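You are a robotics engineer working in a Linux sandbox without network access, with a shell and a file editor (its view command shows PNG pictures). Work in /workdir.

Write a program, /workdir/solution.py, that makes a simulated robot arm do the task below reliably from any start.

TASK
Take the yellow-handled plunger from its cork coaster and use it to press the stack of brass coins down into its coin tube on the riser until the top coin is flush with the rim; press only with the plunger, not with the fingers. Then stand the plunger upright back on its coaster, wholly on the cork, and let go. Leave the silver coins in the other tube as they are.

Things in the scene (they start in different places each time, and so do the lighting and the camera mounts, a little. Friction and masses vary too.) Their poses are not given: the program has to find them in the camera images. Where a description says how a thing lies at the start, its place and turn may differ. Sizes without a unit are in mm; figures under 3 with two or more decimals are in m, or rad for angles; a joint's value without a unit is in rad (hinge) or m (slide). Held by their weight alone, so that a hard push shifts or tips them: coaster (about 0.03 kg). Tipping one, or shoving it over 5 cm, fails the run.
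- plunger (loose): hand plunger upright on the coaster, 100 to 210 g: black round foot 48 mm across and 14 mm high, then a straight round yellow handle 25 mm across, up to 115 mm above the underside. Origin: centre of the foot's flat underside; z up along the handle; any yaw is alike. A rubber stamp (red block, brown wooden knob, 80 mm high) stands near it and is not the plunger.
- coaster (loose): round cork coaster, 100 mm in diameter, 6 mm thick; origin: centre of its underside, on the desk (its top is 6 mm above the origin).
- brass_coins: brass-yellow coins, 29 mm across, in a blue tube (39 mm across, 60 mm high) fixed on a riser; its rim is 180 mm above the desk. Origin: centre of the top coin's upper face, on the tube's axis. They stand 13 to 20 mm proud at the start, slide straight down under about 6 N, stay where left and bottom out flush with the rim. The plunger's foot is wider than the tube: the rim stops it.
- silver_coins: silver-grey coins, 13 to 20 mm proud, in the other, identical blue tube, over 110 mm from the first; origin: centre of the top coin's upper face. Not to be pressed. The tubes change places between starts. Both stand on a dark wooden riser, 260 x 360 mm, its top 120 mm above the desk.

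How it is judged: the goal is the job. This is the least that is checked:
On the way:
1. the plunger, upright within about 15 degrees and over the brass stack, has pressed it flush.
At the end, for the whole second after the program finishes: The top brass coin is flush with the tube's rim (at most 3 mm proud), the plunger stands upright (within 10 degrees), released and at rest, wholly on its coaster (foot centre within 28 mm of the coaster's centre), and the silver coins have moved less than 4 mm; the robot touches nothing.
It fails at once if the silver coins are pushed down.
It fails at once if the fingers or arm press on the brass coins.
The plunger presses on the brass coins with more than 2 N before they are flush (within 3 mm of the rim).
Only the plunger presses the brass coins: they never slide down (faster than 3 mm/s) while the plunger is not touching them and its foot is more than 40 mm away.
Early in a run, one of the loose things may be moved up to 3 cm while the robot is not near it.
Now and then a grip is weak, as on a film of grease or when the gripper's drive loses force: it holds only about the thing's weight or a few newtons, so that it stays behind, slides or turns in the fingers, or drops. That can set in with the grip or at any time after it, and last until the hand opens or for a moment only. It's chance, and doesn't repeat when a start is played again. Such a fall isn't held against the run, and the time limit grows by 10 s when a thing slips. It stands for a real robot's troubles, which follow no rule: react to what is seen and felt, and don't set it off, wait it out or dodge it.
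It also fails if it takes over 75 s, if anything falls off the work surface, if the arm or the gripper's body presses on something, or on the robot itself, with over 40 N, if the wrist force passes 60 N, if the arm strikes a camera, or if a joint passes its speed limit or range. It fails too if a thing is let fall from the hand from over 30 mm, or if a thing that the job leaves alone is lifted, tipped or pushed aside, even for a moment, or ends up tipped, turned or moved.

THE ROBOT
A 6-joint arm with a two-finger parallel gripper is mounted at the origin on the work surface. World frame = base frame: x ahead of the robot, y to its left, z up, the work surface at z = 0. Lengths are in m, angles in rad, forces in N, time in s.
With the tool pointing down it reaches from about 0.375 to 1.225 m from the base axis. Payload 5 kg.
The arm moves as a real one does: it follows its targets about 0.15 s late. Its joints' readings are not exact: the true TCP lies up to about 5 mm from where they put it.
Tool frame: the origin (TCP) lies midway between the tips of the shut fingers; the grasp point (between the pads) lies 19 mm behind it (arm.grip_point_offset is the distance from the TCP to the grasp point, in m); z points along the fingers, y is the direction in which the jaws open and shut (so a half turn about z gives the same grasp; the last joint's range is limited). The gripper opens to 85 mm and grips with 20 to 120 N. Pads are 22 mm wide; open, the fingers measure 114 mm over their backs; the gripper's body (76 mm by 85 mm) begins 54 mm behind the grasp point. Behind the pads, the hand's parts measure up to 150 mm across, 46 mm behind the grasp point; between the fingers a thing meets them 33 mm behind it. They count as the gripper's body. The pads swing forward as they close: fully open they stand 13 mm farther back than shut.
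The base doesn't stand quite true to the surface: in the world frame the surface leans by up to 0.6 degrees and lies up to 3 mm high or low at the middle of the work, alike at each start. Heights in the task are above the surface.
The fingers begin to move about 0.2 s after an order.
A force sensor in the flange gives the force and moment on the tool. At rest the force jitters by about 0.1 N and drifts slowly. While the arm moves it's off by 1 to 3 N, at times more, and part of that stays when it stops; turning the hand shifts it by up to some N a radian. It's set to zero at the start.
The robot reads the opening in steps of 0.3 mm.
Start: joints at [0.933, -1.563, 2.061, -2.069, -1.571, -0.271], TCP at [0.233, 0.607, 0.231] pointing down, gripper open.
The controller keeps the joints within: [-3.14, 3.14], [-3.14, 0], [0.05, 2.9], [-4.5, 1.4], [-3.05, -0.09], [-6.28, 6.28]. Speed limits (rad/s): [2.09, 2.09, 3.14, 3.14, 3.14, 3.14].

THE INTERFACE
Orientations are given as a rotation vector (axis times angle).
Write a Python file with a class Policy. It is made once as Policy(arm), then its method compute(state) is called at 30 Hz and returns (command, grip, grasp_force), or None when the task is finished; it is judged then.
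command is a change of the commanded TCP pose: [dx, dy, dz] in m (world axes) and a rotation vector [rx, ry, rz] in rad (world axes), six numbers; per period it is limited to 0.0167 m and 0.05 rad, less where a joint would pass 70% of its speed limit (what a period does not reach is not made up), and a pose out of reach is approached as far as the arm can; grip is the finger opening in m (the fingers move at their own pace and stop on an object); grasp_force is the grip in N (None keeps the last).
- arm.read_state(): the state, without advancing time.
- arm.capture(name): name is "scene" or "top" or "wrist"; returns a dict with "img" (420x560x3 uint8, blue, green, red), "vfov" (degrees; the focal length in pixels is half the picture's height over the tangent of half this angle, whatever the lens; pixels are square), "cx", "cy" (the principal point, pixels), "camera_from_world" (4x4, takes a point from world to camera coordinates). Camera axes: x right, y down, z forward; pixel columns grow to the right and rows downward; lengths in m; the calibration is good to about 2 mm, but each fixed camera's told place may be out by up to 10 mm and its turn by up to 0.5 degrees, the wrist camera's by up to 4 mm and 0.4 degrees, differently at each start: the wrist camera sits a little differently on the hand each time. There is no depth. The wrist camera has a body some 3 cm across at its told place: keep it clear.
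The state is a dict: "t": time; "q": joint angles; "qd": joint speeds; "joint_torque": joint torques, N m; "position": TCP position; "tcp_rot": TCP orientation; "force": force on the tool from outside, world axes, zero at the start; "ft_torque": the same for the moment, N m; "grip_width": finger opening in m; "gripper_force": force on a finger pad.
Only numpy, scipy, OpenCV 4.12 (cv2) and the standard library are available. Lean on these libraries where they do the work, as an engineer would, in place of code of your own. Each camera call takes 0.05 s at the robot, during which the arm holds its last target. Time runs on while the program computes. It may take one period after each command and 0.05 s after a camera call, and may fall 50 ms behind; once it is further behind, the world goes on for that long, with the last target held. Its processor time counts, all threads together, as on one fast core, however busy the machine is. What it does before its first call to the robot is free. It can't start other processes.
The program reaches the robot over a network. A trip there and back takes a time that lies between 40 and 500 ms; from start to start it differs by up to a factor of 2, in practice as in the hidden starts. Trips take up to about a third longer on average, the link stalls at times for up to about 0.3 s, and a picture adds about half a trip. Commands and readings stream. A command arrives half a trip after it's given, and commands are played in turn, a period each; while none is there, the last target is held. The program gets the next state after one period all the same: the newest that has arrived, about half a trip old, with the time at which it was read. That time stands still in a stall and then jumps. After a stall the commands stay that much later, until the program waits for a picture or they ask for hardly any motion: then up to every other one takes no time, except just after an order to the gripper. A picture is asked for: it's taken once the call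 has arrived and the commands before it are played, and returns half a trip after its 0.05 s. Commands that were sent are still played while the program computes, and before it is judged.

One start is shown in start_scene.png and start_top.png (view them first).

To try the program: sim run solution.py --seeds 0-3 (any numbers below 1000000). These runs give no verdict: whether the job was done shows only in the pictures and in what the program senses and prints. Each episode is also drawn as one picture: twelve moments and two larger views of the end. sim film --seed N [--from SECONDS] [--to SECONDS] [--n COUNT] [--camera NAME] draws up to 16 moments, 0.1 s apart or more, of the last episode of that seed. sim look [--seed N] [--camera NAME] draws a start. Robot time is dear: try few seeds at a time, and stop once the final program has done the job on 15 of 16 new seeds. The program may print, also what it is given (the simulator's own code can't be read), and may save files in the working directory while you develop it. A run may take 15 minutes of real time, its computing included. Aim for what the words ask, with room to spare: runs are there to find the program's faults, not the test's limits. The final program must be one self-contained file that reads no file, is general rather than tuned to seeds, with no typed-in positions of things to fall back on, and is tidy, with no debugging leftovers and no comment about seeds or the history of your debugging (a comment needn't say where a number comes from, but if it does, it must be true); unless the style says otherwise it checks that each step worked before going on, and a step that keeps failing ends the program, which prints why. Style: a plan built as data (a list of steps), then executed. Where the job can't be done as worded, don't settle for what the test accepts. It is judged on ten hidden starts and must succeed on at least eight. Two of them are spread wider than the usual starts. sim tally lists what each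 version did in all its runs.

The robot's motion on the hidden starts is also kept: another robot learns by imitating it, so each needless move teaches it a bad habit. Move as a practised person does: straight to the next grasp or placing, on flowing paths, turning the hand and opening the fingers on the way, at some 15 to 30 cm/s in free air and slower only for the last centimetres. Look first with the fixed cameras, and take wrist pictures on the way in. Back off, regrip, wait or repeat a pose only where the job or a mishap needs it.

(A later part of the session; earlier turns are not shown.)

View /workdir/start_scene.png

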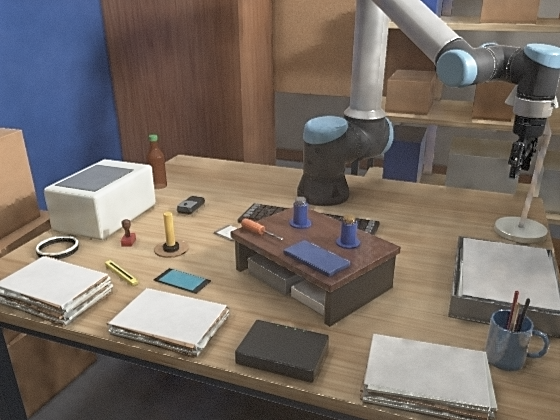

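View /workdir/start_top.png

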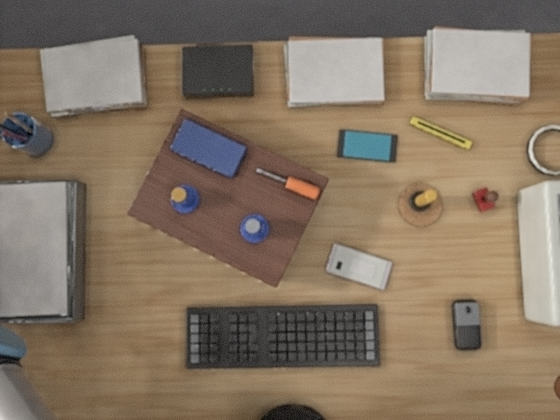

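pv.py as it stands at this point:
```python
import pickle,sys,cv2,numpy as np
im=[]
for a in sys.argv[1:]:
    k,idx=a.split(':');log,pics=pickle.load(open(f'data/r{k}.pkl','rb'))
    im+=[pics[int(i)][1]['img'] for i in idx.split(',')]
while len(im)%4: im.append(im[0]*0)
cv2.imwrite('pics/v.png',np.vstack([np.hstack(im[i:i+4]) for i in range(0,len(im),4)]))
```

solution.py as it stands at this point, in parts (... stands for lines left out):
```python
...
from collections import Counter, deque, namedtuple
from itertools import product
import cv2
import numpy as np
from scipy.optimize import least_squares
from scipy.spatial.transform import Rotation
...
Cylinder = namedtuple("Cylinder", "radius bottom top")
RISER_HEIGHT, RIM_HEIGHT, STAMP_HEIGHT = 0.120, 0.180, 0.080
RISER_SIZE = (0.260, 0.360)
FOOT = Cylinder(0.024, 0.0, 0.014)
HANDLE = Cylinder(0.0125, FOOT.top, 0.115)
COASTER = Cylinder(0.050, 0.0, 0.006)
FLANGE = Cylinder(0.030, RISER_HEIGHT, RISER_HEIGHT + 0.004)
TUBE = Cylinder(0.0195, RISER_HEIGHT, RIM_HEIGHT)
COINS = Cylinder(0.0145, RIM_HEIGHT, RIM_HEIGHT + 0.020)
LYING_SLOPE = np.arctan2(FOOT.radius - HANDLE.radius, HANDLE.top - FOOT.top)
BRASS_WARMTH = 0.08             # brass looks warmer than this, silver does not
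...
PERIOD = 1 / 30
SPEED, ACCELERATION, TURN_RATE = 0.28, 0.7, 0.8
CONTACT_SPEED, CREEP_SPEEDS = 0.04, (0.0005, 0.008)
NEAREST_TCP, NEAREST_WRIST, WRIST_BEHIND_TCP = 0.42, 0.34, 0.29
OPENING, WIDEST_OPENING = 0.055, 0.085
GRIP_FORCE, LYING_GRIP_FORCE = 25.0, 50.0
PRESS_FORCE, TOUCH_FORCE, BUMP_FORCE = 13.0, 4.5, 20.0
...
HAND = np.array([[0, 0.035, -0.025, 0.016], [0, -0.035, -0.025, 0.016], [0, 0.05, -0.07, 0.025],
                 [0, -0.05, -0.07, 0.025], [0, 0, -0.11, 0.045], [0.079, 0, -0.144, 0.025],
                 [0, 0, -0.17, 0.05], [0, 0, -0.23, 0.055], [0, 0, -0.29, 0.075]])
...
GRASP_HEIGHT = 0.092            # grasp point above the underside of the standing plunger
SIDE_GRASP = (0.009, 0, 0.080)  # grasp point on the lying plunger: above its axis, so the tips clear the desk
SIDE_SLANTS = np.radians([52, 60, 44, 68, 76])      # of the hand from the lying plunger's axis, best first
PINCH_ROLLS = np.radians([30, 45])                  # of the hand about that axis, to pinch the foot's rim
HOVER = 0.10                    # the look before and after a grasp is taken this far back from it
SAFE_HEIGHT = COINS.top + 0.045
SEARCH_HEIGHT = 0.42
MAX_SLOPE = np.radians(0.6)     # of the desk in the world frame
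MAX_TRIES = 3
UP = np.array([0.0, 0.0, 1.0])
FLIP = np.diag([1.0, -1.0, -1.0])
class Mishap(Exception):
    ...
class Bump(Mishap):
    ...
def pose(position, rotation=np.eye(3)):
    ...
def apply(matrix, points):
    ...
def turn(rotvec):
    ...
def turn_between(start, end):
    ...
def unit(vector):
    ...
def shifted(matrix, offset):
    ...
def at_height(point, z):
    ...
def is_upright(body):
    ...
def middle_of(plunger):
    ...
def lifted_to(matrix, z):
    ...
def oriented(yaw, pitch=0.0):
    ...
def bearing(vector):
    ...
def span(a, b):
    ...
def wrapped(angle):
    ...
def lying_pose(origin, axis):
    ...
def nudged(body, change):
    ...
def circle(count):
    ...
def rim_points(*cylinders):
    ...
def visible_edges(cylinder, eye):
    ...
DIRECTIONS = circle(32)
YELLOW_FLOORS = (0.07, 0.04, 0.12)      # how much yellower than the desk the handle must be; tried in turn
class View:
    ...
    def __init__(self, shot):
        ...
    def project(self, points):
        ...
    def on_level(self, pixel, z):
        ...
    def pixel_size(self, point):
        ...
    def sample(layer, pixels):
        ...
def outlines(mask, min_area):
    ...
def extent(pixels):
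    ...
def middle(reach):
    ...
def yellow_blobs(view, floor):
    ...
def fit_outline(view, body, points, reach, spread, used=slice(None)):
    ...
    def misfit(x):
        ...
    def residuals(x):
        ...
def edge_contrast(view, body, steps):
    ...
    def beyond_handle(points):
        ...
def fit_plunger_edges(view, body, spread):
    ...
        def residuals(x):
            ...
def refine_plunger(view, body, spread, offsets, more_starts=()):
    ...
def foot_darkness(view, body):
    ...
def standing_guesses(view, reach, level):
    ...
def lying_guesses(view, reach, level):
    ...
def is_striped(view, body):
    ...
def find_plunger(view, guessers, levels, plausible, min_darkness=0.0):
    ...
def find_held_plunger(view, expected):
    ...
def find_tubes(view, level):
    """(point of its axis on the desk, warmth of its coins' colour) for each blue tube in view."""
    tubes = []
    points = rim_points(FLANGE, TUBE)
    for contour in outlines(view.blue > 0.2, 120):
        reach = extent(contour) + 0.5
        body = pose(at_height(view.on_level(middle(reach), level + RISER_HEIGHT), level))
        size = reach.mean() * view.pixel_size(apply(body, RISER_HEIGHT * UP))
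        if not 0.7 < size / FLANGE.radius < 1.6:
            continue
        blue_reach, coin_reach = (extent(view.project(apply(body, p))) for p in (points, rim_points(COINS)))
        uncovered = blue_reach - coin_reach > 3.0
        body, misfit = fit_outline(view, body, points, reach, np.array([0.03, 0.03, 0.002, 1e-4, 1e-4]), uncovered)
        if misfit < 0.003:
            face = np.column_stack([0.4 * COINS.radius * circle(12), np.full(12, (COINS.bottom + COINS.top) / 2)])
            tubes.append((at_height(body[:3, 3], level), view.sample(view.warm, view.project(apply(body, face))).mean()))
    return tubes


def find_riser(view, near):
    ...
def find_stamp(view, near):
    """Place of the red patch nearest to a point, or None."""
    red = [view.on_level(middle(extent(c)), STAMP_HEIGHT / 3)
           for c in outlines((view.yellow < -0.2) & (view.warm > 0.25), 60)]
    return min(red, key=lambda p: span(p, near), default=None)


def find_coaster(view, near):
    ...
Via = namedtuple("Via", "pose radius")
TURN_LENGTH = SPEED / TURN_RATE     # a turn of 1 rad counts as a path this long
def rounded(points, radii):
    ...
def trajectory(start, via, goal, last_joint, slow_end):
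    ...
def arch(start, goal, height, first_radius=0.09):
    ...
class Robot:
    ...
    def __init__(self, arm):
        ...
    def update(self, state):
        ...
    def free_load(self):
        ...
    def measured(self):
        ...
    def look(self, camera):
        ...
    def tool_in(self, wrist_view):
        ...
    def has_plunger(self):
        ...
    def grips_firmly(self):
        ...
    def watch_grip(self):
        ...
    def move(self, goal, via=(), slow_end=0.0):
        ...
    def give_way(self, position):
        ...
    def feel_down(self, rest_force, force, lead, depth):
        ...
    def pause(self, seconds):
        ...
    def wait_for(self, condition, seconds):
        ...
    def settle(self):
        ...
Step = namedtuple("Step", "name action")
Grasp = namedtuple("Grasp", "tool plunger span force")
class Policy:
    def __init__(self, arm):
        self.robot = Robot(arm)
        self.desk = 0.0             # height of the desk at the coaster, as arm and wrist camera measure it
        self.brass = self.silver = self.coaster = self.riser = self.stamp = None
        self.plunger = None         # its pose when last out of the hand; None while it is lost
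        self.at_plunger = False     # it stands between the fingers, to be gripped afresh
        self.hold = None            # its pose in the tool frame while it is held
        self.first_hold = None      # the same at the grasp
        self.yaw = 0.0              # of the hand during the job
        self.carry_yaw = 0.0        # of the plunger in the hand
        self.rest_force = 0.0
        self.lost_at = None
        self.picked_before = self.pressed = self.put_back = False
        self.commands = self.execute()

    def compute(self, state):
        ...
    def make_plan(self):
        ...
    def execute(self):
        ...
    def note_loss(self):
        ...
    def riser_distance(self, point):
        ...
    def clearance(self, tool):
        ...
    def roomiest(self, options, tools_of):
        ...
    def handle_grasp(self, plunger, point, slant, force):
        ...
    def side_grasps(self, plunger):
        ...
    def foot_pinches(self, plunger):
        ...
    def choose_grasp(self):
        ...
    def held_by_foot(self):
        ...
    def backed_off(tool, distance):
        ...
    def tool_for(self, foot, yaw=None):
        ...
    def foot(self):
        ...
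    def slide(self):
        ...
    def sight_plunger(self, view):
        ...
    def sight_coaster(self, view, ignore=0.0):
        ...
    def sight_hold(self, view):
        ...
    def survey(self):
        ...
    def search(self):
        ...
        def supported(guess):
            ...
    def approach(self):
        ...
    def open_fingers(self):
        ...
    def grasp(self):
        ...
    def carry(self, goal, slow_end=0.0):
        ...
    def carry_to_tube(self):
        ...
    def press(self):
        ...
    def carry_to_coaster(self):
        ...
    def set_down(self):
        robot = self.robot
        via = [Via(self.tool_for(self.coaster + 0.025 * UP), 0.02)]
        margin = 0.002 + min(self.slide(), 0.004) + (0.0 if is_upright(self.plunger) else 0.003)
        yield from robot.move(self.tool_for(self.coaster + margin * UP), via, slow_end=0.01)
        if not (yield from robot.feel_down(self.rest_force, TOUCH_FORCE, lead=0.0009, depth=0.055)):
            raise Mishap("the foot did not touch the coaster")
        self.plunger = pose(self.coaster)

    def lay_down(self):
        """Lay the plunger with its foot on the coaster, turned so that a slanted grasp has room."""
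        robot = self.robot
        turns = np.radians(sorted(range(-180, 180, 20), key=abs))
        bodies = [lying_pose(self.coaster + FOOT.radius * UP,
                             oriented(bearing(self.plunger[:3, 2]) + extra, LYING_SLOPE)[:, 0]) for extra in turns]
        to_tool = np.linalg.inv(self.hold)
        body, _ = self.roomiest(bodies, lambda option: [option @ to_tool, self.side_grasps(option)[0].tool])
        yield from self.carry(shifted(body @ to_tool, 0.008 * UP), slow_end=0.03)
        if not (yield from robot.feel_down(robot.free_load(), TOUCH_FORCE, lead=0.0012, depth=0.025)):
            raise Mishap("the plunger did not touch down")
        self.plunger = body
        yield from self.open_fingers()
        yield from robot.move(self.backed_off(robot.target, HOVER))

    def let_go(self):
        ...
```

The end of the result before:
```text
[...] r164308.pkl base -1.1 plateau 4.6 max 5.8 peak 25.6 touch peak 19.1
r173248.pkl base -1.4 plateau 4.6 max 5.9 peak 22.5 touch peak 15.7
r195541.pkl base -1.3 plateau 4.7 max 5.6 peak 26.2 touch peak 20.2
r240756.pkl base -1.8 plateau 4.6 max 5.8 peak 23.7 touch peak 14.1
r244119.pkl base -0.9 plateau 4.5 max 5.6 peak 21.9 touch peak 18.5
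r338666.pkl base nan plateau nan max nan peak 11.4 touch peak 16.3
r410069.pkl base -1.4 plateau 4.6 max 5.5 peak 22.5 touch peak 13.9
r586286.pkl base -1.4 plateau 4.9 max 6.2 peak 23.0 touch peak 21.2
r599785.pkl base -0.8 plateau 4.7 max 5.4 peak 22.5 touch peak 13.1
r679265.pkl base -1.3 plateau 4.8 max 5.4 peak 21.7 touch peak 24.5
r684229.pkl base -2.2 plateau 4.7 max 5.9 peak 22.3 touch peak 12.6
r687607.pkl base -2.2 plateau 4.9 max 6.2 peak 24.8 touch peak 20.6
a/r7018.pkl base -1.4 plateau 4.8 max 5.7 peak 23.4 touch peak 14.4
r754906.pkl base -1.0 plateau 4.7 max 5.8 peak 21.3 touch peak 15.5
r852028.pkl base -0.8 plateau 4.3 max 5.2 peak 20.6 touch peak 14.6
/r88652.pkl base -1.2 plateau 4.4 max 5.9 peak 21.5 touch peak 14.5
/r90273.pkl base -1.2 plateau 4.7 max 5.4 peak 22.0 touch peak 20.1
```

```bash
cd /workdir; python3 - <<'E'
s=open('solution.py').read()
def rep(a,b):
    global s
    assert s.count(a)==1,(s.count(a),a)
    s=s.replace(a,b)
rep('''lead=0.0009, depth=0.055)):
            raise Mishap("the foot did not touch the coaster")
''','''lead=0.0009, depth=margin + 0.007)):
            self.sight_hold(robot.look("wrist"))    # a weak grip lets the handle slide before the touch is felt
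            if self.foot()[2] > self.coaster[2] + 0.004 or self.foot()[2] < self.coaster[2] - 0.004:
                raise Mishap("the foot did not come to rest on the coaster")
'''.replace("self.foot()[2] > self.coaster[2] + 0.004 or self.foot()[2] < self.coaster[2] - 0.004","abs(self.foot()[2] - self.coaster[2]) > 0.004"))
rep('''            tubes.append((at_height(body[:3, 3], level), view.sample(view.warm, view.project(apply(body, face))).mean()))
''','''            warmth = view.sample(view.warm, view.project(apply(body, face))).mean()
            tubes.append((at_height(body[:3, 3], level), warmth))
''')
rep('''    return min(red, key''','''    return min(red, key''')
rep('''        self.carry_yaw = 0.0        # of the plunger in the hand
        self.rest_force = 0.0
        self.lost_at = None
''','''        self.carry_yaw = 0.0        # of the plunger in the hand
        self.rest_force = 0.0       # vertical force reading just before a contact is sought
        self.lost_at = None         # where the plunger was when it went missing
''')
rep('''        turns = np.radians(sorted(range(-180, 180, 20), key=abs))
        bodies = [lying_pose(self.coaster + FOOT.radius * UP,
                             oriented(bearing(self.plunger[:3, 2]) + extra, LYING_SLOPE)[:, 0]) for extra in turns]
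''','''        headings = bearing(self.plunger[:3, 2]) + np.radians(sorted(range(-180, 180, 20), key=abs))
        bodies = [lying_pose(self.coaster + FOOT.radius * UP, oriented(heading, LYING_SLOPE)[:, 0])
                  for heading in headings]
''')
open('solution.py','w').write(s)
E
awk 'length>120{print FNR": "$0}' solution.py; sed -n 345,740p solution.py
cat > slack2.py <<'E'
    def inject(s,st,out):
        if not hasattr(s,'_m'): s._m=0
        if s._m==0 and s.robot.carrying and s.pressed and s.foot()[2]<s.coaster[2]+0.0015: s._m=1; print('slack')
        if s._m==1 and out[1]>0.04: s._m=2
        if s._m==1: return out[0],0.0258,out[2]
        return out
E
cat solution.py harness.py slack2.py > dev.py; sim run dev.py --seeds 21
```

```text
440:     wooden = (view.sample(view.warm, pixels) > 0.06) & (grey > 0.4 * np.median(grey)) & (view.sample(view.yellow, pixels) < 0.07)
    return lines[1:4].min() < 0.85 * min(lines[0], lines[4])


def find_plunger(view, guessers, levels, plausible, min_darkness=0.0):
    """Rough poses, best first, of the plunger out of the hand: a handle-shaped yellow patch, its foot black."""
    candidates = []
    for floor in YELLOW_FLOORS:
        for reach, level, guesser in product(yellow_blobs(view, floor), levels, guessers):
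            for guess, spread in guesser(view, reach, level):
                if not plausible(guess):
                    continue
                body, misfit = fit_outline(view, guess, rim_points(HANDLE), reach, spread)
                misfit /= 0.001 + 2.5 * view.pixel_size(body[:3, 3])      # as a share of what is tolerated
                darkness = foot_darkness(view, body)
                if misfit < 1 and darkness >= min_darkness and (is_upright(body) or not is_striped(view, body)):
                    candidates.append(((misfit + 0.2) / (darkness + 0.2), body))
        if any(cost < 0.67 for cost, _ in candidates):
            break
    return [body for _, body in sorted(candidates, key=lambda candidate: candidate[0])]


def find_held_plunger(view, expected):
    """Pose of the plunger in the fingers, or None. It can slide between the pads and turn about their axis."""
    points = rim_points(HANDLE)
    wanted = extent(view.project(apply(expected, points)))
    for floor in YELLOW_FLOORS:
        reach = min(yellow_blobs(view, floor), key=lambda blob: np.abs(blob - wanted).sum(), default=None)
        if reach is None:
            continue
        fits = []
        # A small turn looks much like a small slide, so a turn must earn its place by a better fit.
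        for turn_spread, credit in ((0.001, 1.0), (0.08, 0.96)):
            spread = np.array([0.004, 0.003, 0.015, 0.003, turn_spread])
            body, misfit = fit_outline(view, expected, points, reach, spread)
            if misfit < 0.004:
                body, score = refine_plunger(view, body, spread, (0.0, 0.005), [expected])
                fits.append((score * credit, body))
        if fits:
            return max(fits, key=lambda fit: fit[0])[1]
    return None


def find_tubes(view, level):
    """(point of its axis on the desk, warmth of its coins' colour) for each blue tube in view."""
    tubes = []
    points = rim_points(FLANGE, TUBE)
    for contour in outlines(view.blue > 0.2, 120):
        reach = extent(contour) + 0.5
        body = pose(at_height(view.on_level(middle(reach), level + RISER_HEIGHT), level))
        size = reach.mean() * view.pixel_size(apply(body, RISER_HEIGHT * UP))
        if not 0.7 < size / FLANGE.radius < 1.6:
            continue
        blue_reach, coin_reach = (extent(view.project(apply(body, p))) for p in (points, rim_points(COINS)))
        uncovered = blue_reach - coin_reach > 3.0
        body, misfit = fit_outline(view, body, points, reach, np.array([0.03, 0.03, 0.002, 1e-4, 1e-4]), uncovered)
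        if misfit < 0.003:
            face = np.column_stack([0.4 * COINS.radius * circle(12), np.full(12, (COINS.bottom + COINS.top) / 2)])
            warmth = view.sample(view.warm, view.project(apply(body, face))).mean()
            tubes.append((at_height(body[:3, 3], level), warmth))
    return tubes


def find_riser(view, near):
    """Corners (x, y) of the riser's top: the rectangle near a point that best covers its dark red wood."""
    cell, half = 0.005, 80
    wood = (((view.yellow < -0.08) & (view.red > 0.045)) | (view.blue > 0.15)).astype(np.float32)
    fits = []
    for yaw in np.radians(np.arange(0, 180, 3)):
        frame = pose(at_height(near, RISER_HEIGHT), oriented(yaw))
        corners = half * np.array([[-1, -1], [1, -1], [1, 1], [-1, 1]])
        pixels = view.project(apply(frame, np.column_stack([corners * cell, np.zeros(4)])))
        to_plan = cv2.getPerspectiveTransform(np.float32(pixels), np.float32(corners + half))
        plan = cv2.warpPerspective(wood, to_plan, (2 * half + 1, 2 * half + 1))
        cover = cv2.blur(plan, [round(side / cell) + 1 for side in RISER_SIZE], borderType=cv2.BORDER_CONSTANT)
        _, score, _, centre = cv2.minMaxLoc(cover)
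        outline = (np.array(centre) - half) * cell + np.sign(corners) * RISER_SIZE / 2
        fits.append((score, apply(frame, np.column_stack([outline, np.zeros(4)]))))
    return np.float32(max(fits, key=lambda fit: fit[0])[1][:, :2])


def find_stamp(view, near):
    """Place of the red patch nearest to a point, or None."""
    red = [view.on_level(middle(extent(c)), STAMP_HEIGHT / 3)
           for c in outlines((view.yellow < -0.2) & (view.warm > 0.25), 60)]
    return min(red, key=lambda p: span(p, near), default=None)


def find_coaster(view, near):
    """Centre of the coaster's top, looked for around a point at that height, or None."""
    cell, half, search = 0.001, 105, 48
    grid = np.arange(-half, half + 1) * cell
    plane = near + np.stack(np.meshgrid(grid, grid, [0.0]), axis=-1)[:, :, 0]
    pixels = view.project(plane)
    flat = view.sample(view.tones, pixels)
    grey = view.sample(view.grey, pixels)
    wooden = (view.sample(view.warm, pixels) > 0.06) & (grey > 0.4 * np.median(grey)) & (view.sample(view.yellow, pixels) < 0.07)
    usable = cv2.erode(wooden.astype(np.uint8), np.ones((7, 7), np.uint8))
    dx, dy = cv2.Sobel(flat, -1, 1, 0) / 8, cv2.Sobel(flat, -1, 0, 1) / 8
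    gain = np.array([1, 3, 3], np.float32) ** 2
    xx, yy, xy = (dx * dx) @ gain, (dy * dy) @ gain, (dx * dy) @ gain
    scale = usable / (xx + yy + 0.015 ** 2)
    # Each edge votes by how squarely it crosses the radius; straight wood grain cancels out on a circle.
    offsets = np.arange(-half + search, half - search + 1) * cell
    u, v = np.meshgrid(offsets, offsets)
    ring = np.exp(-0.5 * ((np.hypot(u, v) - COASTER.radius) / cell) ** 2)
    angle = 2 * np.arctan2(v, u)
    votes = sum(cv2.matchTemplate((layer * scale).astype(np.float32),
                                  (ring * wave / ring.sum()).astype(np.float32), cv2.TM_CCORR)
                for layer, wave in ((xx - yy, np.cos(angle)), (2 * xy, np.sin(angle))))
    _, score, _, (column, row) = cv2.minMaxLoc(votes)
    return near + np.array([column - search, row - search, 0]) * cell if score > 0.18 else None


# =====================================================================================================
# Motion
# =====================================================================================================
Via = namedtuple("Via", "pose radius")
TURN_LENGTH = SPEED / TURN_RATE     # a turn of 1 rad counts as a path this long


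def rounded(points, radii):
    """Evenly spaced points along a polyline whose corners are rounded, and its length."""
    keep = [0] + [i for i in range(1, len(points) - 1)
                  if min(np.linalg.norm(points[i] - points[j]) for j in (i - 1, -1)) > 1e-3] + [len(points) - 1]
    curve = [points[0]]
    t = np.linspace(0, 1, 25)[:, None]
    for before, i, after in zip(keep, keep[1:], keep[2:]):
        ends = []
        for j in (before, after):
            leg = points[j] - points[i]
            most = 1.0 if j in (keep[0], keep[-1]) else 0.5
            ends.append(points[i] + leg * min(most, radii[i - 1] / np.linalg.norm(leg)))
        curve.extend((1 - t) ** 2 * ends[0] + 2 * t * (1 - t) * points[i] + t ** 2 * ends[1])
    curve = np.array(curve + [points[-1]])
    distance = np.append(0, np.cumsum(np.linalg.norm(np.diff(curve, axis=0), axis=1)))
    even = np.linspace(0, distance[-1], max(int(distance[-1] / 0.002), 10))
    return np.column_stack([np.interp(even, distance, c) for c in curve.T]), distance[-1]


def trajectory(start, via, goal, last_joint, slow_end):
    """One tool pose per period, from rest to rest. The last `slow_end` of the way is at contact speed."""
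    poses = np.array([start, *(v.pose for v in via), goal])
    angles = np.unwrap(Rotation.from_matrix(poses[:, :3, :3] @ FLIP).as_euler("ZYX"), axis=0)
    swing = angles[:, 0] - angles[0, 0]
    if abs(swing[-1]) > 1.2 and abs(last_joint - swing[-1]) > 4.4:     # go the other way round: joint range
        angles[:, 0] -= 2 * np.pi * swing / abs(swing[-1])
    curve, length = rounded(np.hstack([poses[:, :3, 3], angles * TURN_LENGTH]), [v.radius for v in via])
    step = max(length, 1e-4) / (len(curve) - 1)
    bend = np.linalg.norm(np.gradient(np.gradient(curve, axis=0), axis=0), axis=1) / step ** 2
    to_go = np.linspace(length, 0, len(curve))
    speed = np.minimum(np.where(to_go < slow_end, CONTACT_SPEED, SPEED), np.sqrt(ACCELERATION / (bend + 1e-6)))
    speed[[0, -1]] = 0
    for order in (range(len(speed)), range(len(speed) - 1, -1, -1)):
        for i, j in zip(order, order[1:]):
            speed[j] = min(speed[j], np.sqrt(speed[i] ** 2 + 2 * ACCELERATION * step))
    times = np.append(0, np.cumsum(2 * step / (speed[1:] + speed[:-1])))
    ticks = np.linspace(0, times[-1], int(np.ceil(times[-1] / PERIOD)) + 1)[1:]
    samples = np.column_stack([np.interp(ticks, times, c) for c in curve.T])
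    rotations = Rotation.from_euler("ZYX", samples[:, 3:] / TURN_LENGTH).as_matrix() @ FLIP
    return [pose(p, r) for p, r in zip(samples[:, :3], rotations)]


def arch(start, goal, height, first_radius=0.09):
    """Corners of a way that rises to a height, crosses over clear of the robot's base, and comes down."""
    if span(start[:3, 3], goal[:3, 3]) < 0.03 and np.linalg.norm(turn_between(start, goal)) < 0.3:
        return []
    up, over = lifted_to(start, height), lifted_to(goal, height)
    via = [Via(up, first_radius)] if height - start[2, 3] > 0.025 else []
    a, b = up[:3, 3], over[:3, 3]
    share = -a[:2] @ (b - a)[:2] / max(span(a, b) ** 2, 1e-9)
    nearest = a + share * (b - a)
    radius, wanted = np.hypot(*nearest[:2]), min(NEAREST_TCP, np.hypot(*a[:2]), np.hypot(*b[:2]))
    if 0 < share < 1 and radius < wanted - 0.01:
        rotation = turn(share * turn_between(up, over)) @ up[:3, :3]
        via.append(Via(pose(at_height(nearest * wanted / radius, nearest[2]), rotation), 0.15))
    return via + [Via(over, 0.09)]


class Robot:
    """The arm and gripper. Its motions are generators that yield one commanded tool pose per period."""

    def __init__(self, arm):
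        self.arm = arm
        self.state = arm.read_state()
        self.target = self.measured()
        self.grip, self.grip_force = self.state["grip_width"], GRIP_FORCE
        self.grip_span = 2 * HANDLE.radius      # the opening to expect with the plunger in the fingers
        self.carrying = False
        self.weak_grip = False
        self.recent_loads = deque([0.0], maxlen=25)
        self.camera_mount = np.linalg.inv(self.target) @ self.look("wrist").pose

    def update(self, state):
        self.state = state
        self.recent_loads.append(state["force"][2])

    def free_load(self):
        """The vertical force reading with nothing touched, from the last stretch in free air."""
        return np.median(self.recent_loads)

    def measured(self):
        return pose(self.state["position"], turn(self.state["tcp_rot"]))

    def look(self, camera):
        view = View(self.arm.capture(camera))
        self.state = self.arm.read_state()
        return view

    def tool_in(self, wrist_view):
        """Where the tool was when a wrist picture was taken."""
        return wrist_view.pose @ np.linalg.inv(self.camera_mount)

    def has_plunger(self):
        return 0.7 < self.state["grip_width"] / self.grip_span < 1.25

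    def grips_firmly(self):
        return self.has_plunger() and self.state["gripper_force"] > 0.4 * self.grip_force

    def watch_grip(self):
        if self.carrying and not self.grips_firmly():
            self.weak_grip = True
            if not self.has_plunger():
                raise Mishap("the plunger slipped out of the fingers")

    def move(self, goal, via=(), slow_end=0.0):
        """Follow a rounded path; brake if the plunger is lost, give way if something resists."""
        velocity = np.zeros(3)
        for waypoint in trajectory(self.target, via, goal, self.state["q"][5], slow_end):
            ahead = self.target[:3, 3] - self.state["position"]
            if -self.state["force"] @ ahead > BUMP_FORCE * max(np.linalg.norm(ahead), 0.001):
                yield from self.give_way(self.state["position"] + 0.001 * unit(self.state["force"]))
                raise Bump("the hand met firm resistance")
            try:
                self.watch_grip()
            except Mishap:
                for share in np.linspace(0.85, 0.0, 7):
                    yield shifted(self.target, share * velocity)
                raise
            velocity = waypoint[:3, 3] - self.target[:3, 3]
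            yield waypoint

    def give_way(self, position):
        """Take the target back at once to where a resistance was felt."""
        way = position - self.target[:3, 3]
        count = int(np.linalg.norm(way) / 0.01) + 1
        for _ in range(count):
            yield shifted(self.target, way / count)

    def feel_down(self, rest_force, force, lead, depth):
        """Creep down until the load passes `force`, and stay there; tells whether it did within `depth`.

        Readings come late and the arm is stiff, so the target all but stops when it is `lead` (plus
        the arm's give under the load) ahead of the last height read. That keeps the force low at any delay.
        """
        start = self.target[2, 3]
        deadline = self.state["t"] + 25.0
        while self.target[2, 3] > start - depth and self.state["t"] < deadline:
            self.watch_grip()
            load, height = self.state["force"][2] - rest_force, self.state["position"][2]
            caught_up = height < start + 0.002      # until then the arm's motion disturbs the force reading
            if load > (force if caught_up else BUMP_FORCE):
                yield from self.give_way(at_height(self.target[:3, 3], height))
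                return True
            floor = min(height, start) - lead - max(load, 0.0) / 20e3
            speed = np.clip((self.target[2, 3] - floor) / PERIOD, *CREEP_SPEEDS)
            yield shifted(self.target, -speed * PERIOD * UP)
        return False

    def pause(self, seconds):
        for _ in range(round(seconds / PERIOD)):
            yield self.target

    def wait_for(self, condition, seconds):
        for _ in range(round(seconds / PERIOD)):
            if condition():
                break
            yield self.target
        return condition()

    def settle(self):
        """After a large turn, wait for the arm and take its pose as the target, in case a limit held it back."""
        yield from self.wait_for(lambda: np.abs(self.measured() - self.target).max() < 0.002, 1.5)
        if np.abs(self.measured() - self.target).max() >= 0.002:
            self.target = self.measured()


# =====================================================================================================
# The job
# =====================================================================================================
Step = namedtuple("Step", "name action")
Grasp = namedtuple("Grasp", "tool plunger span force")


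class Policy:
    def __init__(self, arm):
        self.robot = Robot(arm)
        self.desk = 0.0             # height of the desk at the coaster, as arm and wrist camera measure it
        self.brass = self.silver = self.coaster = self.riser = self.stamp = None
        self.plunger = None         # its pose when last out of the hand; None while it is lost
        self.at_plunger = False     # it stands between the fingers, to be gripped afresh
        self.hold = None            # its pose in the tool frame while it is held
        self.first_hold = None      # the same at the grasp
        self.yaw = 0.0              # of the hand during the job
        self.carry_yaw = 0.0        # of the plunger in the hand
        self.rest_force = 0.0       # vertical force reading just before a contact is sought
        self.lost_at = None         # where the plunger was when it went missing
        self.picked_before = self.pressed = self.put_back = False
        self.commands = self.execute()

    def compute(self, state):
        robot = self.robot
        robot.update(state)
        target = next(self.commands, None)
        if target is None:
            return None
        change = np.concatenate([target[:3, 3] - robot.target[:3, 3], turn_between(robot.target, target)])
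        robot.target = target
        return change, robot.grip, robot.grip_force

    # ---- The plan ----
    def make_plan(self):
        """The steps that follow from what is known."""
        grasp = Step("grasp the plunger", self.grasp)
        pick = [Step("reach over the plunger", self.approach), grasp]
        regrip = [Step("open the fingers", self.open_fingers), grasp]
        press = [Step("carry the plunger to the brass coins", self.carry_to_tube),
                 Step("press the coins flush", self.press)]
        put_back = [Step("carry the plunger to the coaster", self.carry_to_coaster),
                    Step("stand the plunger on the cork", self.set_down),
                    Step("let go and withdraw", self.let_go)]
        if self.brass is None:
            return [Step("find the things", self.survey)] + pick + press + put_back
        if self.plunger is None:
            return [Step("find the fallen plunger", self.search)]
        take = [] if self.robot.carrying else regrip if self.at_plunger else pick
        if is_upright(self.plunger):
            return take + ([] if self.pressed else press) + put_back
        if take:
            return take     # what follows depends on the grasp there was room for
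        if self.held_by_foot():
            return [Step("lay the plunger where there is room", self.lay_down)]
        return put_back     # a fallen plunger is stood on its coaster, and the job goes on from there

    def execute(self):
        failures = Counter()
        while not (self.pressed and self.put_back):
            try:
                for step in self.make_plan():
                    result = yield from step.action()
                    print(f"{self.robot.state['t']:5.1f} s  done: {step.name}" + (f" ({result})" if result else ""))
            except Mishap as mishap:
                print(f"{self.robot.state['t']:5.1f} s  mishap ({step.name}): {mishap}")
                failures[step.name] += 1
                if failures[step.name] >= MAX_TRIES:
                    print(f"Giving up: could not {step.name} in {MAX_TRIES} tries: {mishap}.")
                    return
                if self.robot.carrying and not self.robot.has_plunger():
                    self.note_loss()
        print("The brass coins are flush and the plunger stands on its coaster.")

    def note_loss(self):
        """The plunger has left the hand: it is looked for where it can rest nearby, else searched for."""
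        self.robot.carrying = self.at_plunger = False
        self.lost_at = (self.robot.measured() @ self.hold)[:3, 3]
        rests = (self.plunger, pose(self.coaster))
        self.plunger = next((rest for rest in rests if span(self.lost_at, rest[:3, 3]) < 0.03), None)

    # ---- Poses ----
    def riser_distance(self, point):
        """Level distance from the riser, negative over it."""
        return -cv2.pointPolygonTest(self.riser, (float(point[0]), float(point[1])), True)

    def clearance(self, tool):
        """How far the hand in a pose stays from the riser, the tubes, the stamp and its inner reach."""
        gaps = [np.hypot(*apply(tool, -WRIST_BEHIND_TCP * UP)[:2]) - NEAREST_WRIST]
        posts = [(tube, TUBE.radius, COINS.top) for tube in (self.brass, self.silver)]
        if self.stamp is not None:
            posts.append((self.stamp, 0.03, STAMP_HEIGHT))
        for centre, radius in zip(apply(tool, HAND[:, :3]) - self.desk * UP, HAND[:, 3]):
            offsets = [(self.riser_distance(centre), centre[2] - RISER_HEIGHT)]
            offsets += [(span(centre, place) - width, centre[2] - top) for place, width, top in posts]
            gaps += [np.hypot(max(beside, 0), max(above, 0)) - radius for beside, above in offsets]
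        return min(gaps)

    def roomiest(self, options, tools_of):
        """The first option whose tool poses have room to spare, or else the one with the most; and its room."""
        room = [min(0.02, *map(self.clearance, tools_of(option))) for option in options]
        return options[int(np.argmax(room))], max(room)

    def handle_grasp(self, plunger, point, slant, force):
        """A grasp across the handle at a point, the hand slanted from the plunger's axis."""
        tool = plunger @ pose(point, oriented(0.0, slant) @ FLIP) @ pose(self.robot.arm.grip_point_offset * UP)
        return Grasp(tool, plunger, 2 * HANDLE.radius, force)

    def side_grasps(self, plunger):
        """Grasps of the lying plunger with which it can be stood up."""
seed 21: ran (23.57 s, 0.28 s of it while the program computed)
  peaks (forces smoothed over 0.04 s; joint_speed as a share of its limit): {'wrist_N': 19.49, 'joint_speed': 0.32}
  printed:
    /workdir/data/r971085.pkl
      0.5 s  done: find the things
      4.5 s  done: reach over the plunger
      6.2 s  done: grasp the plunger
      9.6 s  done: carry the plunger to the brass coins
     12.6 s  done: press the coins flush (firm stop +4 mm from the rim's expected height)
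     16.1 s  done: carry the plunger to the coaster
    slack
     20.6 s  done: stand the plunger on the cork
     22.1 s  done: let go and withdraw (the plunger stands 1 mm from the coaster's centre)
    The brass coins are flush and the plunger stands on its coaster.
seed 21 drawn, picture: /workdir/pics/film_31_21.png
1 run
```

```bash
cd /workdir; python3 - <<'E'
s=open('solution.py').read()
a='''    grey = view.sample(view.grey, pixels)
    wooden = (view.sample(view.warm, pixels) > 0.06) & (grey > 0.4 * np.median(grey)) & (view.sample(view.yellow, pixels) < 0.07)
'''
assert a in s
s=s.replace(a,'''    grey, warm, yellow = (view.sample(layer, pixels) for layer in (view.grey, view.warm, view.yellow))
    wooden = (warm > 0.06) & (grey > 0.4 * np.median(grey)) & (yellow < 0.07)      # not plunger or fingers
''')
open('solution.py','w').write(s)
E
grep -n "print\|open(" solution.py; md5sum solution.py; sim run solution.py --seeds 500-507 | grep -v -E "done: (find the things|reach|grasp|carry|stand)|printed"
```

```text
694:                    print(f"{self.robot.state['t']:5.1f} s  done: {step.name}" + (f" ({result})" if result else ""))
696:                print(f"{self.robot.state['t']:5.1f} s  mishap ({step.name}): {mishap}")
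699:                    print(f"Giving up: could not {step.name} in {MAX_TRIES} tries: {mishap}.")
703:        print("The brass coins are flush and the plunger stands on its coaster.")
f76947adcaa7fe09a0a9e8304c36473d  solution.py
seed 500: ran (22.36 s, 0.15 s of it while the program computed)
  peaks (forces smoothed over 0.04 s; joint_speed as a share of its limit): {'wrist_N': 20.68, 'joint_speed': 0.34}
     13.5 s  done: press the coins flush (firm stop +3 mm from the rim's expected height)
     21.0 s  done: let go and withdraw (the plunger stands 1 mm from the coaster's centre)
    The brass coins are flush and the plunger stands on its coaster.
seed 501: ran (21.43 s, 0.15 s of it while the program computed)
  peaks (forces smoothed over 0.04 s; joint_speed as a share of its limit): {'wrist_N': 20.99, 'joint_speed': 0.3}
     12.7 s  done: press the coins flush (firm stop +3 mm from the rim's expected height)
     20.0 s  done: let go and withdraw (the plunger stands 0 mm from the coaster's centre)
    The brass coins are flush and the plunger stands on its coaster.
seed 502: ran (21.97 s, 0.15 s of it while the program computed)
  peaks (forces smoothed over 0.04 s; joint_speed as a share of its limit): {'wrist_N': 22.27, 'joint_speed': 0.31}
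     13.1 s  done: press the coins flush (firm stop +5 mm from the rim's expected height)
     20.6 s  done: let go and withdraw (the plunger stands 7 mm from the coaster's centre)
    The brass coins are flush and the plunger stands on its coaster.
seed 503: ran (21.92 s, 0.15 s of it while the program computed)
  peaks (forces smoothed over 0.04 s; joint_speed as a share of its limit): {'wrist_N': 19.22, 'joint_speed': 0.31}
     13.0 s  done: press the coins flush (firm stop +3 mm from the rim's expected height)
     20.6 s  done: let go and withdraw (the plunger stands 1 mm from the coaster's centre)
    The brass coins are flush and the plunger stands on its coaster.
seed 504: ran (21.22 s, 0.1 s of it while the program computed)
  peaks (forces smoothed over 0.04 s; joint_speed as a share of its limit): {'wrist_N': 23.84, 'joint_speed': 0.34}
     12.6 s  done: press the coins flush (firm stop +3 mm from the rim's expected height)
     19.8 s  done: let go and withdraw (the plunger stands 1 mm from the coaster's centre)
    The brass coins are flush and the plunger stands on its coaster.
seed 505: ran (19.68 s, 0.16 s of it while the program computed)
  peaks (forces smoothed over 0.04 s; joint_speed as a share of its limit): {'wrist_N': 23.39, 'joint_speed': 0.33}
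     11.6 s  done: press the coins flush (firm stop +3 mm from the rim's expected height)
     18.3 s  done: let go and withdraw (the plunger stands 2 mm from the coaster's centre)
    The brass coins are flush and the plunger stands on its coaster.
seed 506: ran (22.56 s, 0.05 s of it while the program computed)
  peaks (forces smoothed over 0.04 s; joint_speed as a share of its limit): {'wrist_N': 25.0, 'joint_speed': 0.3}
     13.9 s  done: press the coins flush (firm stop -0 mm from the rim's expected height)
     21.2 s  done: let go and withdraw (the plunger stands 1 mm from the coaster's centre)
    The brass coins are flush and the plunger stands on its coaster.
seed 507: ran (20.47 s, 0.15 s of it while the program computed)
  peaks (forces smoothed over 0.04 s; joint_speed as a share of its limit): {'wrist_N': 21.86, 'joint_speed': 0.33}
     12.2 s  done: press the coins flush (firm stop +3 mm from the rim's expected height)
     19.1 s  done: let go and withdraw (the plunger stands 1 mm from the coaster's centre)
    The brass coins are flush and the plunger stands on its coaster.
seed 500 drawn, picture: /workdir/pics/film_39_500.png
seed 501 drawn, picture: /workdir/pics/film_39_501.png
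seed 502 drawn, picture: /workdir/pics/film_39_502.png
seed 503 drawn, picture: /workdir/pics/film_39_503.png
seed 504 drawn, picture: /workdir/pics/film_39_504.png
seed 505 drawn, picture: /workdir/pics/film_39_505.png
seed 506 drawn, picture: /workdir/pics/film_39_506.png
seed 507 drawn, picture: /workdir/pics/film_39_507.png
8 run
```

```bash
cd /workdir; sim run solution.py --seeds 508-515 | grep -v -E "done: (find the things|reach|grasp|carry|stand)|printed"
```

```bash
cd /workdir; sim film --seed 502 --from 9.5 --to 15 --n 12 --camera wrist
```

```text
seed 508: ran (23.04 s, 0.1 s of it while the program computed)
  peaks (forces smoothed over 0.04 s; joint_speed as a share of its limit): {'wrist_N': 23.28, 'joint_speed': 0.33}
     13.9 s  done: press the coins flush (firm stop +5 mm from the rim's expected height)
     21.6 s  done: let go and withdraw (the plunger stands 2 mm from the coaster's centre)
    The brass coins are flush and the plunger stands on its coaster.
seed 509: ran (21.79 s, 0.16 s of it while the program computed)
  peaks (forces smoothed over 0.04 s; joint_speed as a share of its limit): {'wrist_N': 21.95, 'joint_speed': 0.33}
     12.8 s  done: press the coins flush (firm stop +3 mm from the rim's expected height)
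     20.4 s  done: let go and withdraw (the plunger stands 1 mm from the coaster's centre)
    The brass coins are flush and the plunger stands on its coaster.
seed 510: ran (19.52 s, 0.15 s of it while the program computed)
  peaks (forces smoothed over 0.04 s; joint_speed as a share of its limit): {'wrist_N': 21.37, 'joint_speed': 0.34}
     11.8 s  done: press the coins flush (firm stop +4 mm from the rim's expected height)
     18.2 s  done: let go and withdraw (the plunger stands 2 mm from the coaster's centre)
    The brass coins are flush and the plunger stands on its coaster.
seed 511: ran (20.53 s, 0.1 s of it while the program computed)
  peaks (forces smoothed over 0.04 s; joint_speed as a share of its limit): {'wrist_N': 23.45, 'joint_speed': 0.33}
     12.1 s  done: press the coins flush (firm stop +3 mm from the rim's expected height)
     19.1 s  done: let go and withdraw (the plunger stands 1 mm from the coaster's centre)
    The brass coins are flush and the plunger stands on its coaster.
seed 512: ran (25.32 s, 0.17 s of it while the program computed)
  peaks (forces smoothed over 0.04 s; joint_speed as a share of its limit): {'wrist_N': 24.42, 'joint_speed': 0.33}
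     15.3 s  done: press the coins flush (firm stop +2 mm from the rim's expected height)
     23.9 s  done: let go and withdraw (the plunger stands 2 mm from the coaster's centre)
    The brass coins are flush and the plunger stands on its coaster.
seed 513: ran (18.32 s, 0.15 s of it while the program computed)
  peaks (forces smoothed over 0.04 s; joint_speed as a share of its limit): {'wrist_N': 22.87, 'joint_speed': 0.28}
     11.2 s  done: press the coins flush (firm stop +1 mm from the rim's expected height)
     16.9 s  done: let go and withdraw (the plunger stands 6 mm from the coaster's centre)
    The brass coins are flush and the plunger stands on its coaster.
seed 514: ran (23.26 s, 0.2 s of it while the program computed)
  peaks (forces smoothed over 0.04 s; joint_speed as a share of its limit): {'wrist_N': 21.38, 'joint_speed': 0.33}
      7.2 s  mishap (carry the plunger to the brass coins): the plunger slipped out of the fingers
     15.5 s  done: press the coins flush (firm stop +3 mm from the rim's expected height)
     21.9 s  done: let go and withdraw (the plunger stands 2 mm from the coaster's centre)
    The brass coins are flush and the plunger stands on its coaster.
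seed 515: ran (20.75 s, 0.17 s of it while the program computed)
  peaks (forces smoothed over 0.04 s; joint_speed as a share of its limit): {'wrist_N': 24.97, 'joint_speed': 0.34}
     12.5 s  done: press the coins flush (firm stop +6 mm from the rim's expected height)
     19.4 s  done: let go and withdraw (the plunger stands 2 mm from the coaster's centre)
    The brass coins are flush and the plunger stands on its coaster.
seed 508 drawn, picture: /workdir/pics/film_47_508.png
seed 509 drawn, picture: /workdir/pics/film_47_509.png
seed 510 drawn, picture: /workdir/pics/film_47_510.png
seed 511 drawn, picture: /workdir/pics/film_47_511.png
seed 512 drawn, picture: /workdir/pics/film_47_512.png
seed 513 drawn, picture: /workdir/pics/film_47_513.png
seed 514 drawn, picture: /workdir/pics/film_47_514.png
seed 515 drawn, picture: /workdir/pics/film_47_515.png
8 run
```

```text
picture: /workdir/pics/part_2_502.png
```

```bash
cd /workdir; python3 - <<'E'
import cv2,glob,numpy as np
T=[]
for s in range(500,516):
    im=cv2.imread(glob.glob(f'pics/film_*_{s}.png')[0])
    up=lambda a:cv2.resize(a,(330,240),interpolation=cv2.INTER_CUBIC)
    t=np.hstack([im[675+110:675+350,200:400],up(im[90:150,135:218]),up(im[450+90:450+150,900+135:900+218])])
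    cv2.putText(t,str(s),(3,15),0,.5,(0,0,255),2);T.append(t)
cv2.imwrite('pics/v.png',np.vstack([np.hstack(T[i:i+2]) for i in range(0,16,2)]))
E
sim tally | tail -8; md5sum solution.py
```

View /workdir/pics/v.png

View /workdir/pics/part_2_502.png

```text
version 8, dev.py: 2 runs, on seeds 13-14; peak wrist force 3 N, highest fall 187 mm, largest shift of a thing to be left alone 2 mm
version 9, dev.py: 3 runs, on seeds 13-15; peak wrist force 63 N, highest fall 195 mm, largest shift of a thing to be left alone 59 mm
version 10, dev.py: 1 runs, on seeds 14; peak wrist force 21 N, highest fall 208 mm, largest shift of a thing to be left alone 2 mm
version 11, dev.py: 2 runs, on seeds 16-17; peak wrist force 63 N, highest fall 194 mm, largest shift of a thing to be left alone 4 mm
version 12, dev.py: 1 runs, on seeds 16; peak wrist force 22 N, highest fall 169 mm, largest shift of a thing to be left alone 0 mm
version 13, dev.py: 3 runs, on seeds 18-20; peak wrist force 23 N, highest fall 201 mm, largest shift of a thing to be left alone 188 mm
version 14, dev.py: 1 runs, on seeds 21; peak wrist force 20 N, highest fall 0 mm, largest shift of a thing to be left alone 0 mm
version 15, solution.py as it stands: 16 runs, on seeds 500-515; peak wrist force 25 N, highest fall 0 mm, largest shift of a thing to be left alone 0 mm
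f76947adcaa7fe09a0a9e8304c36473d  solution.py
```

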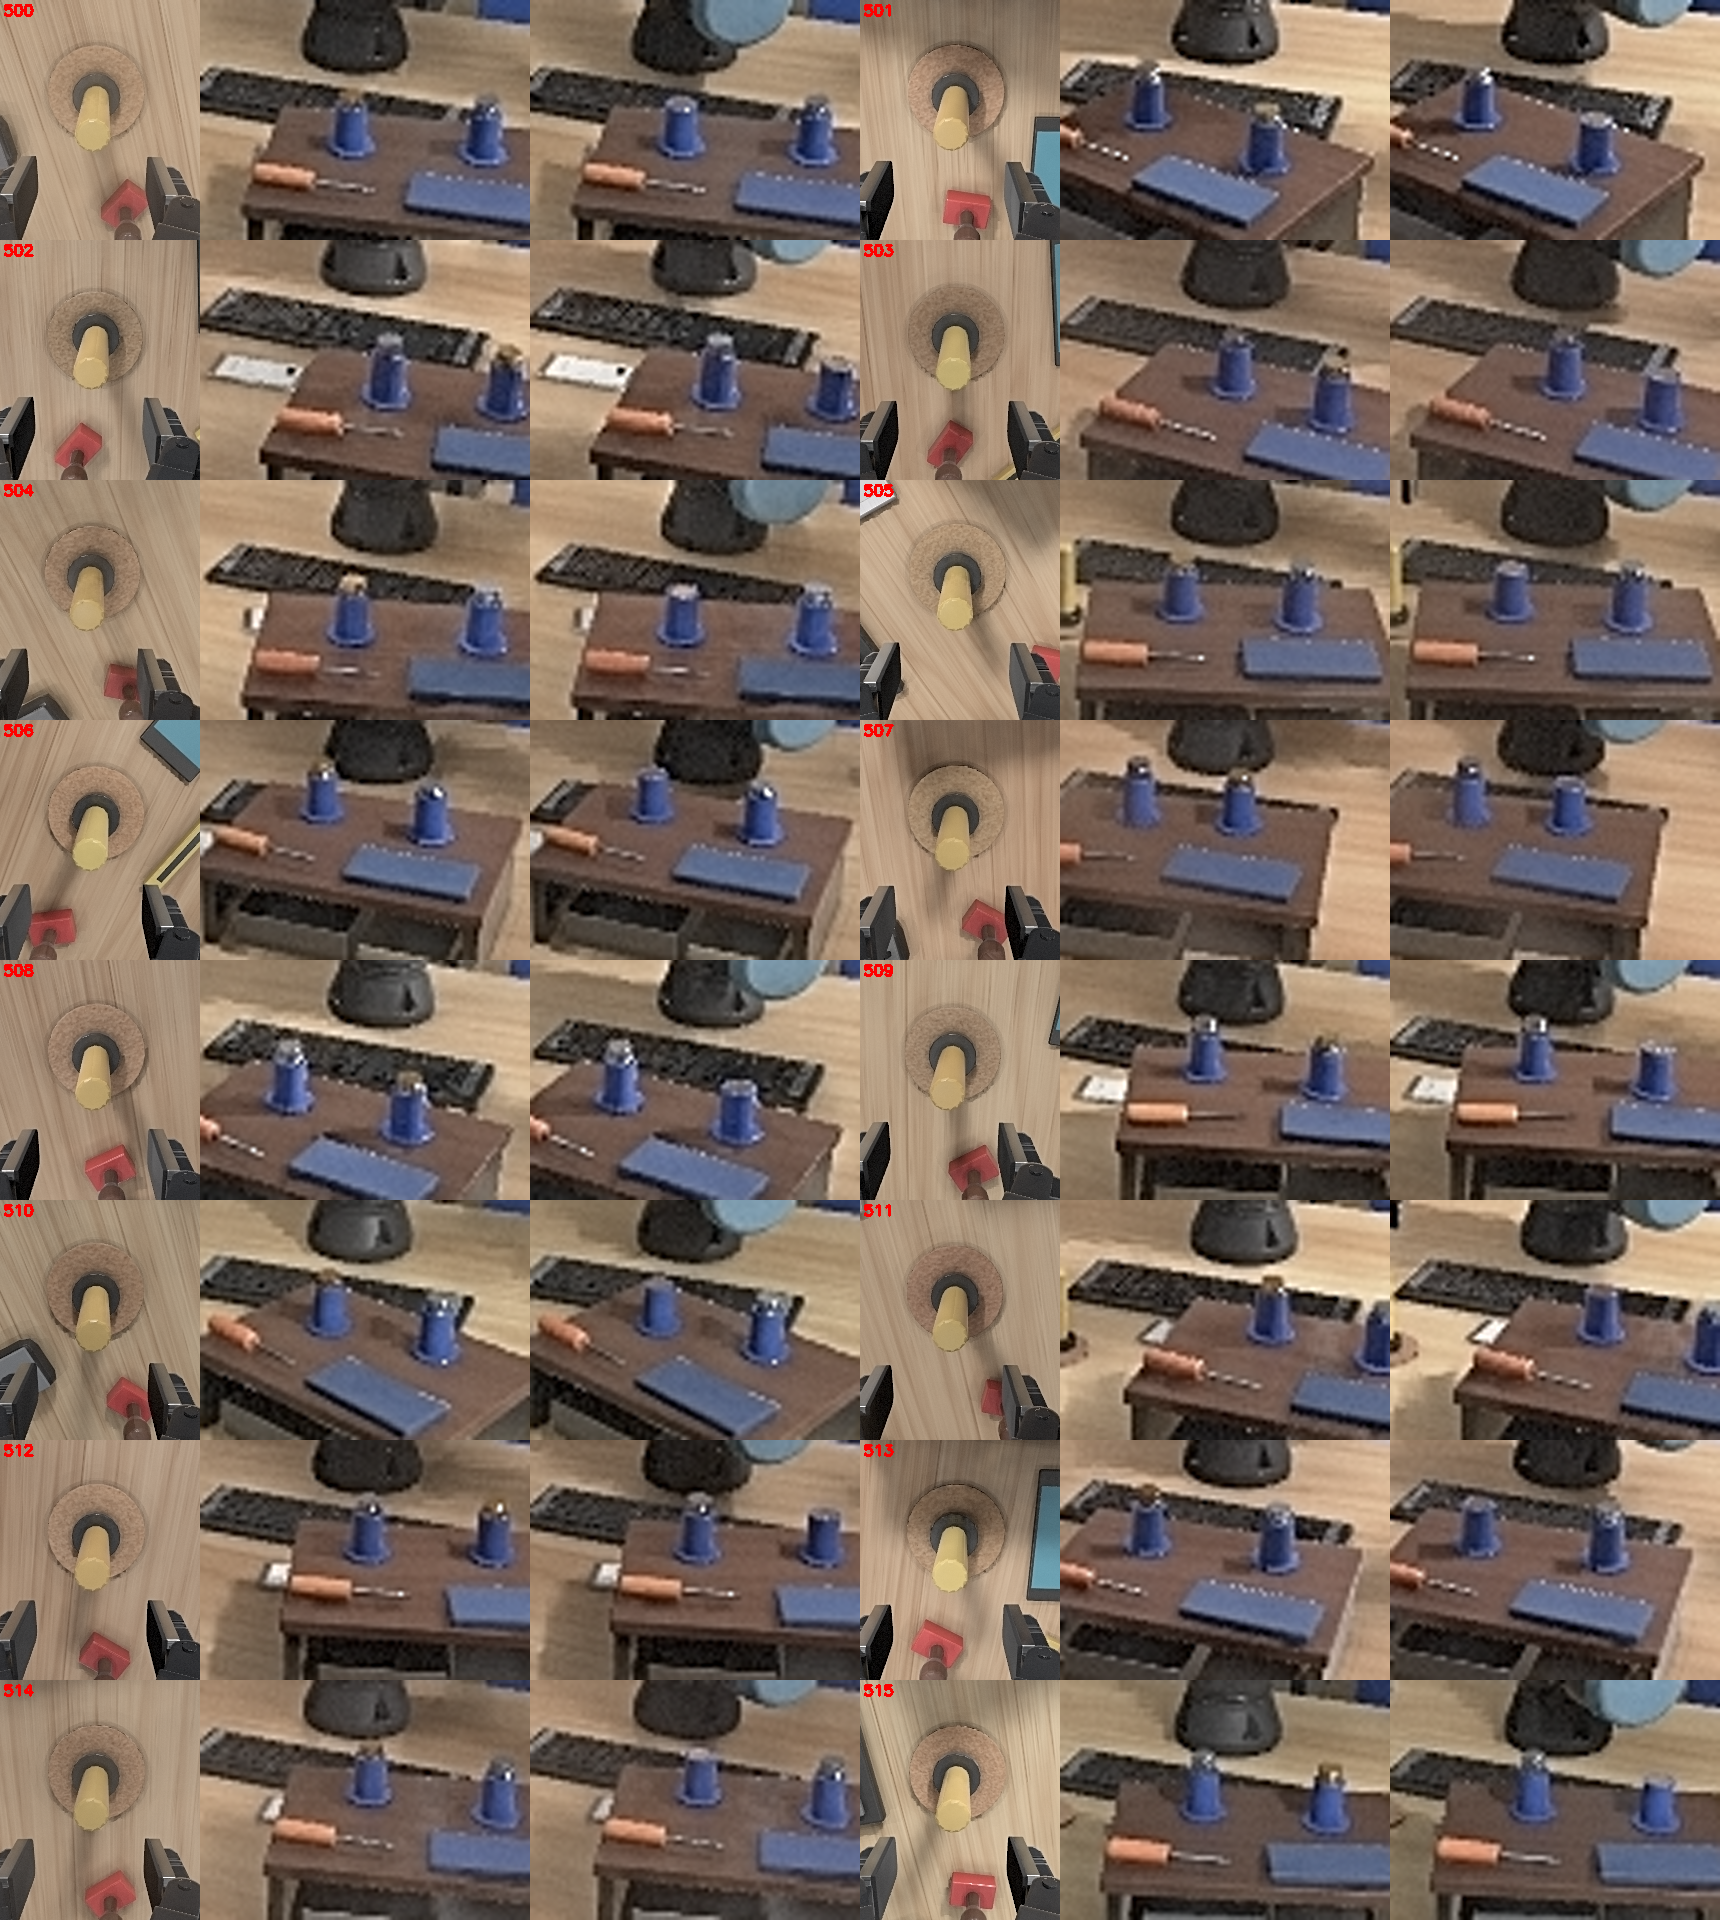

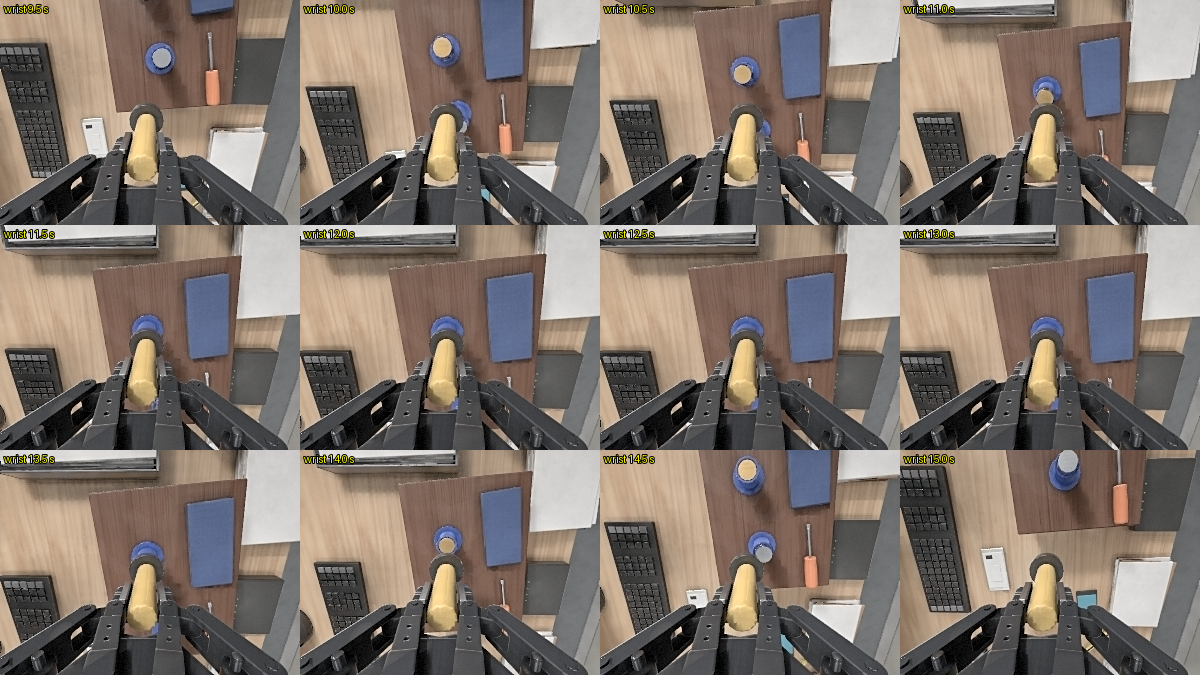

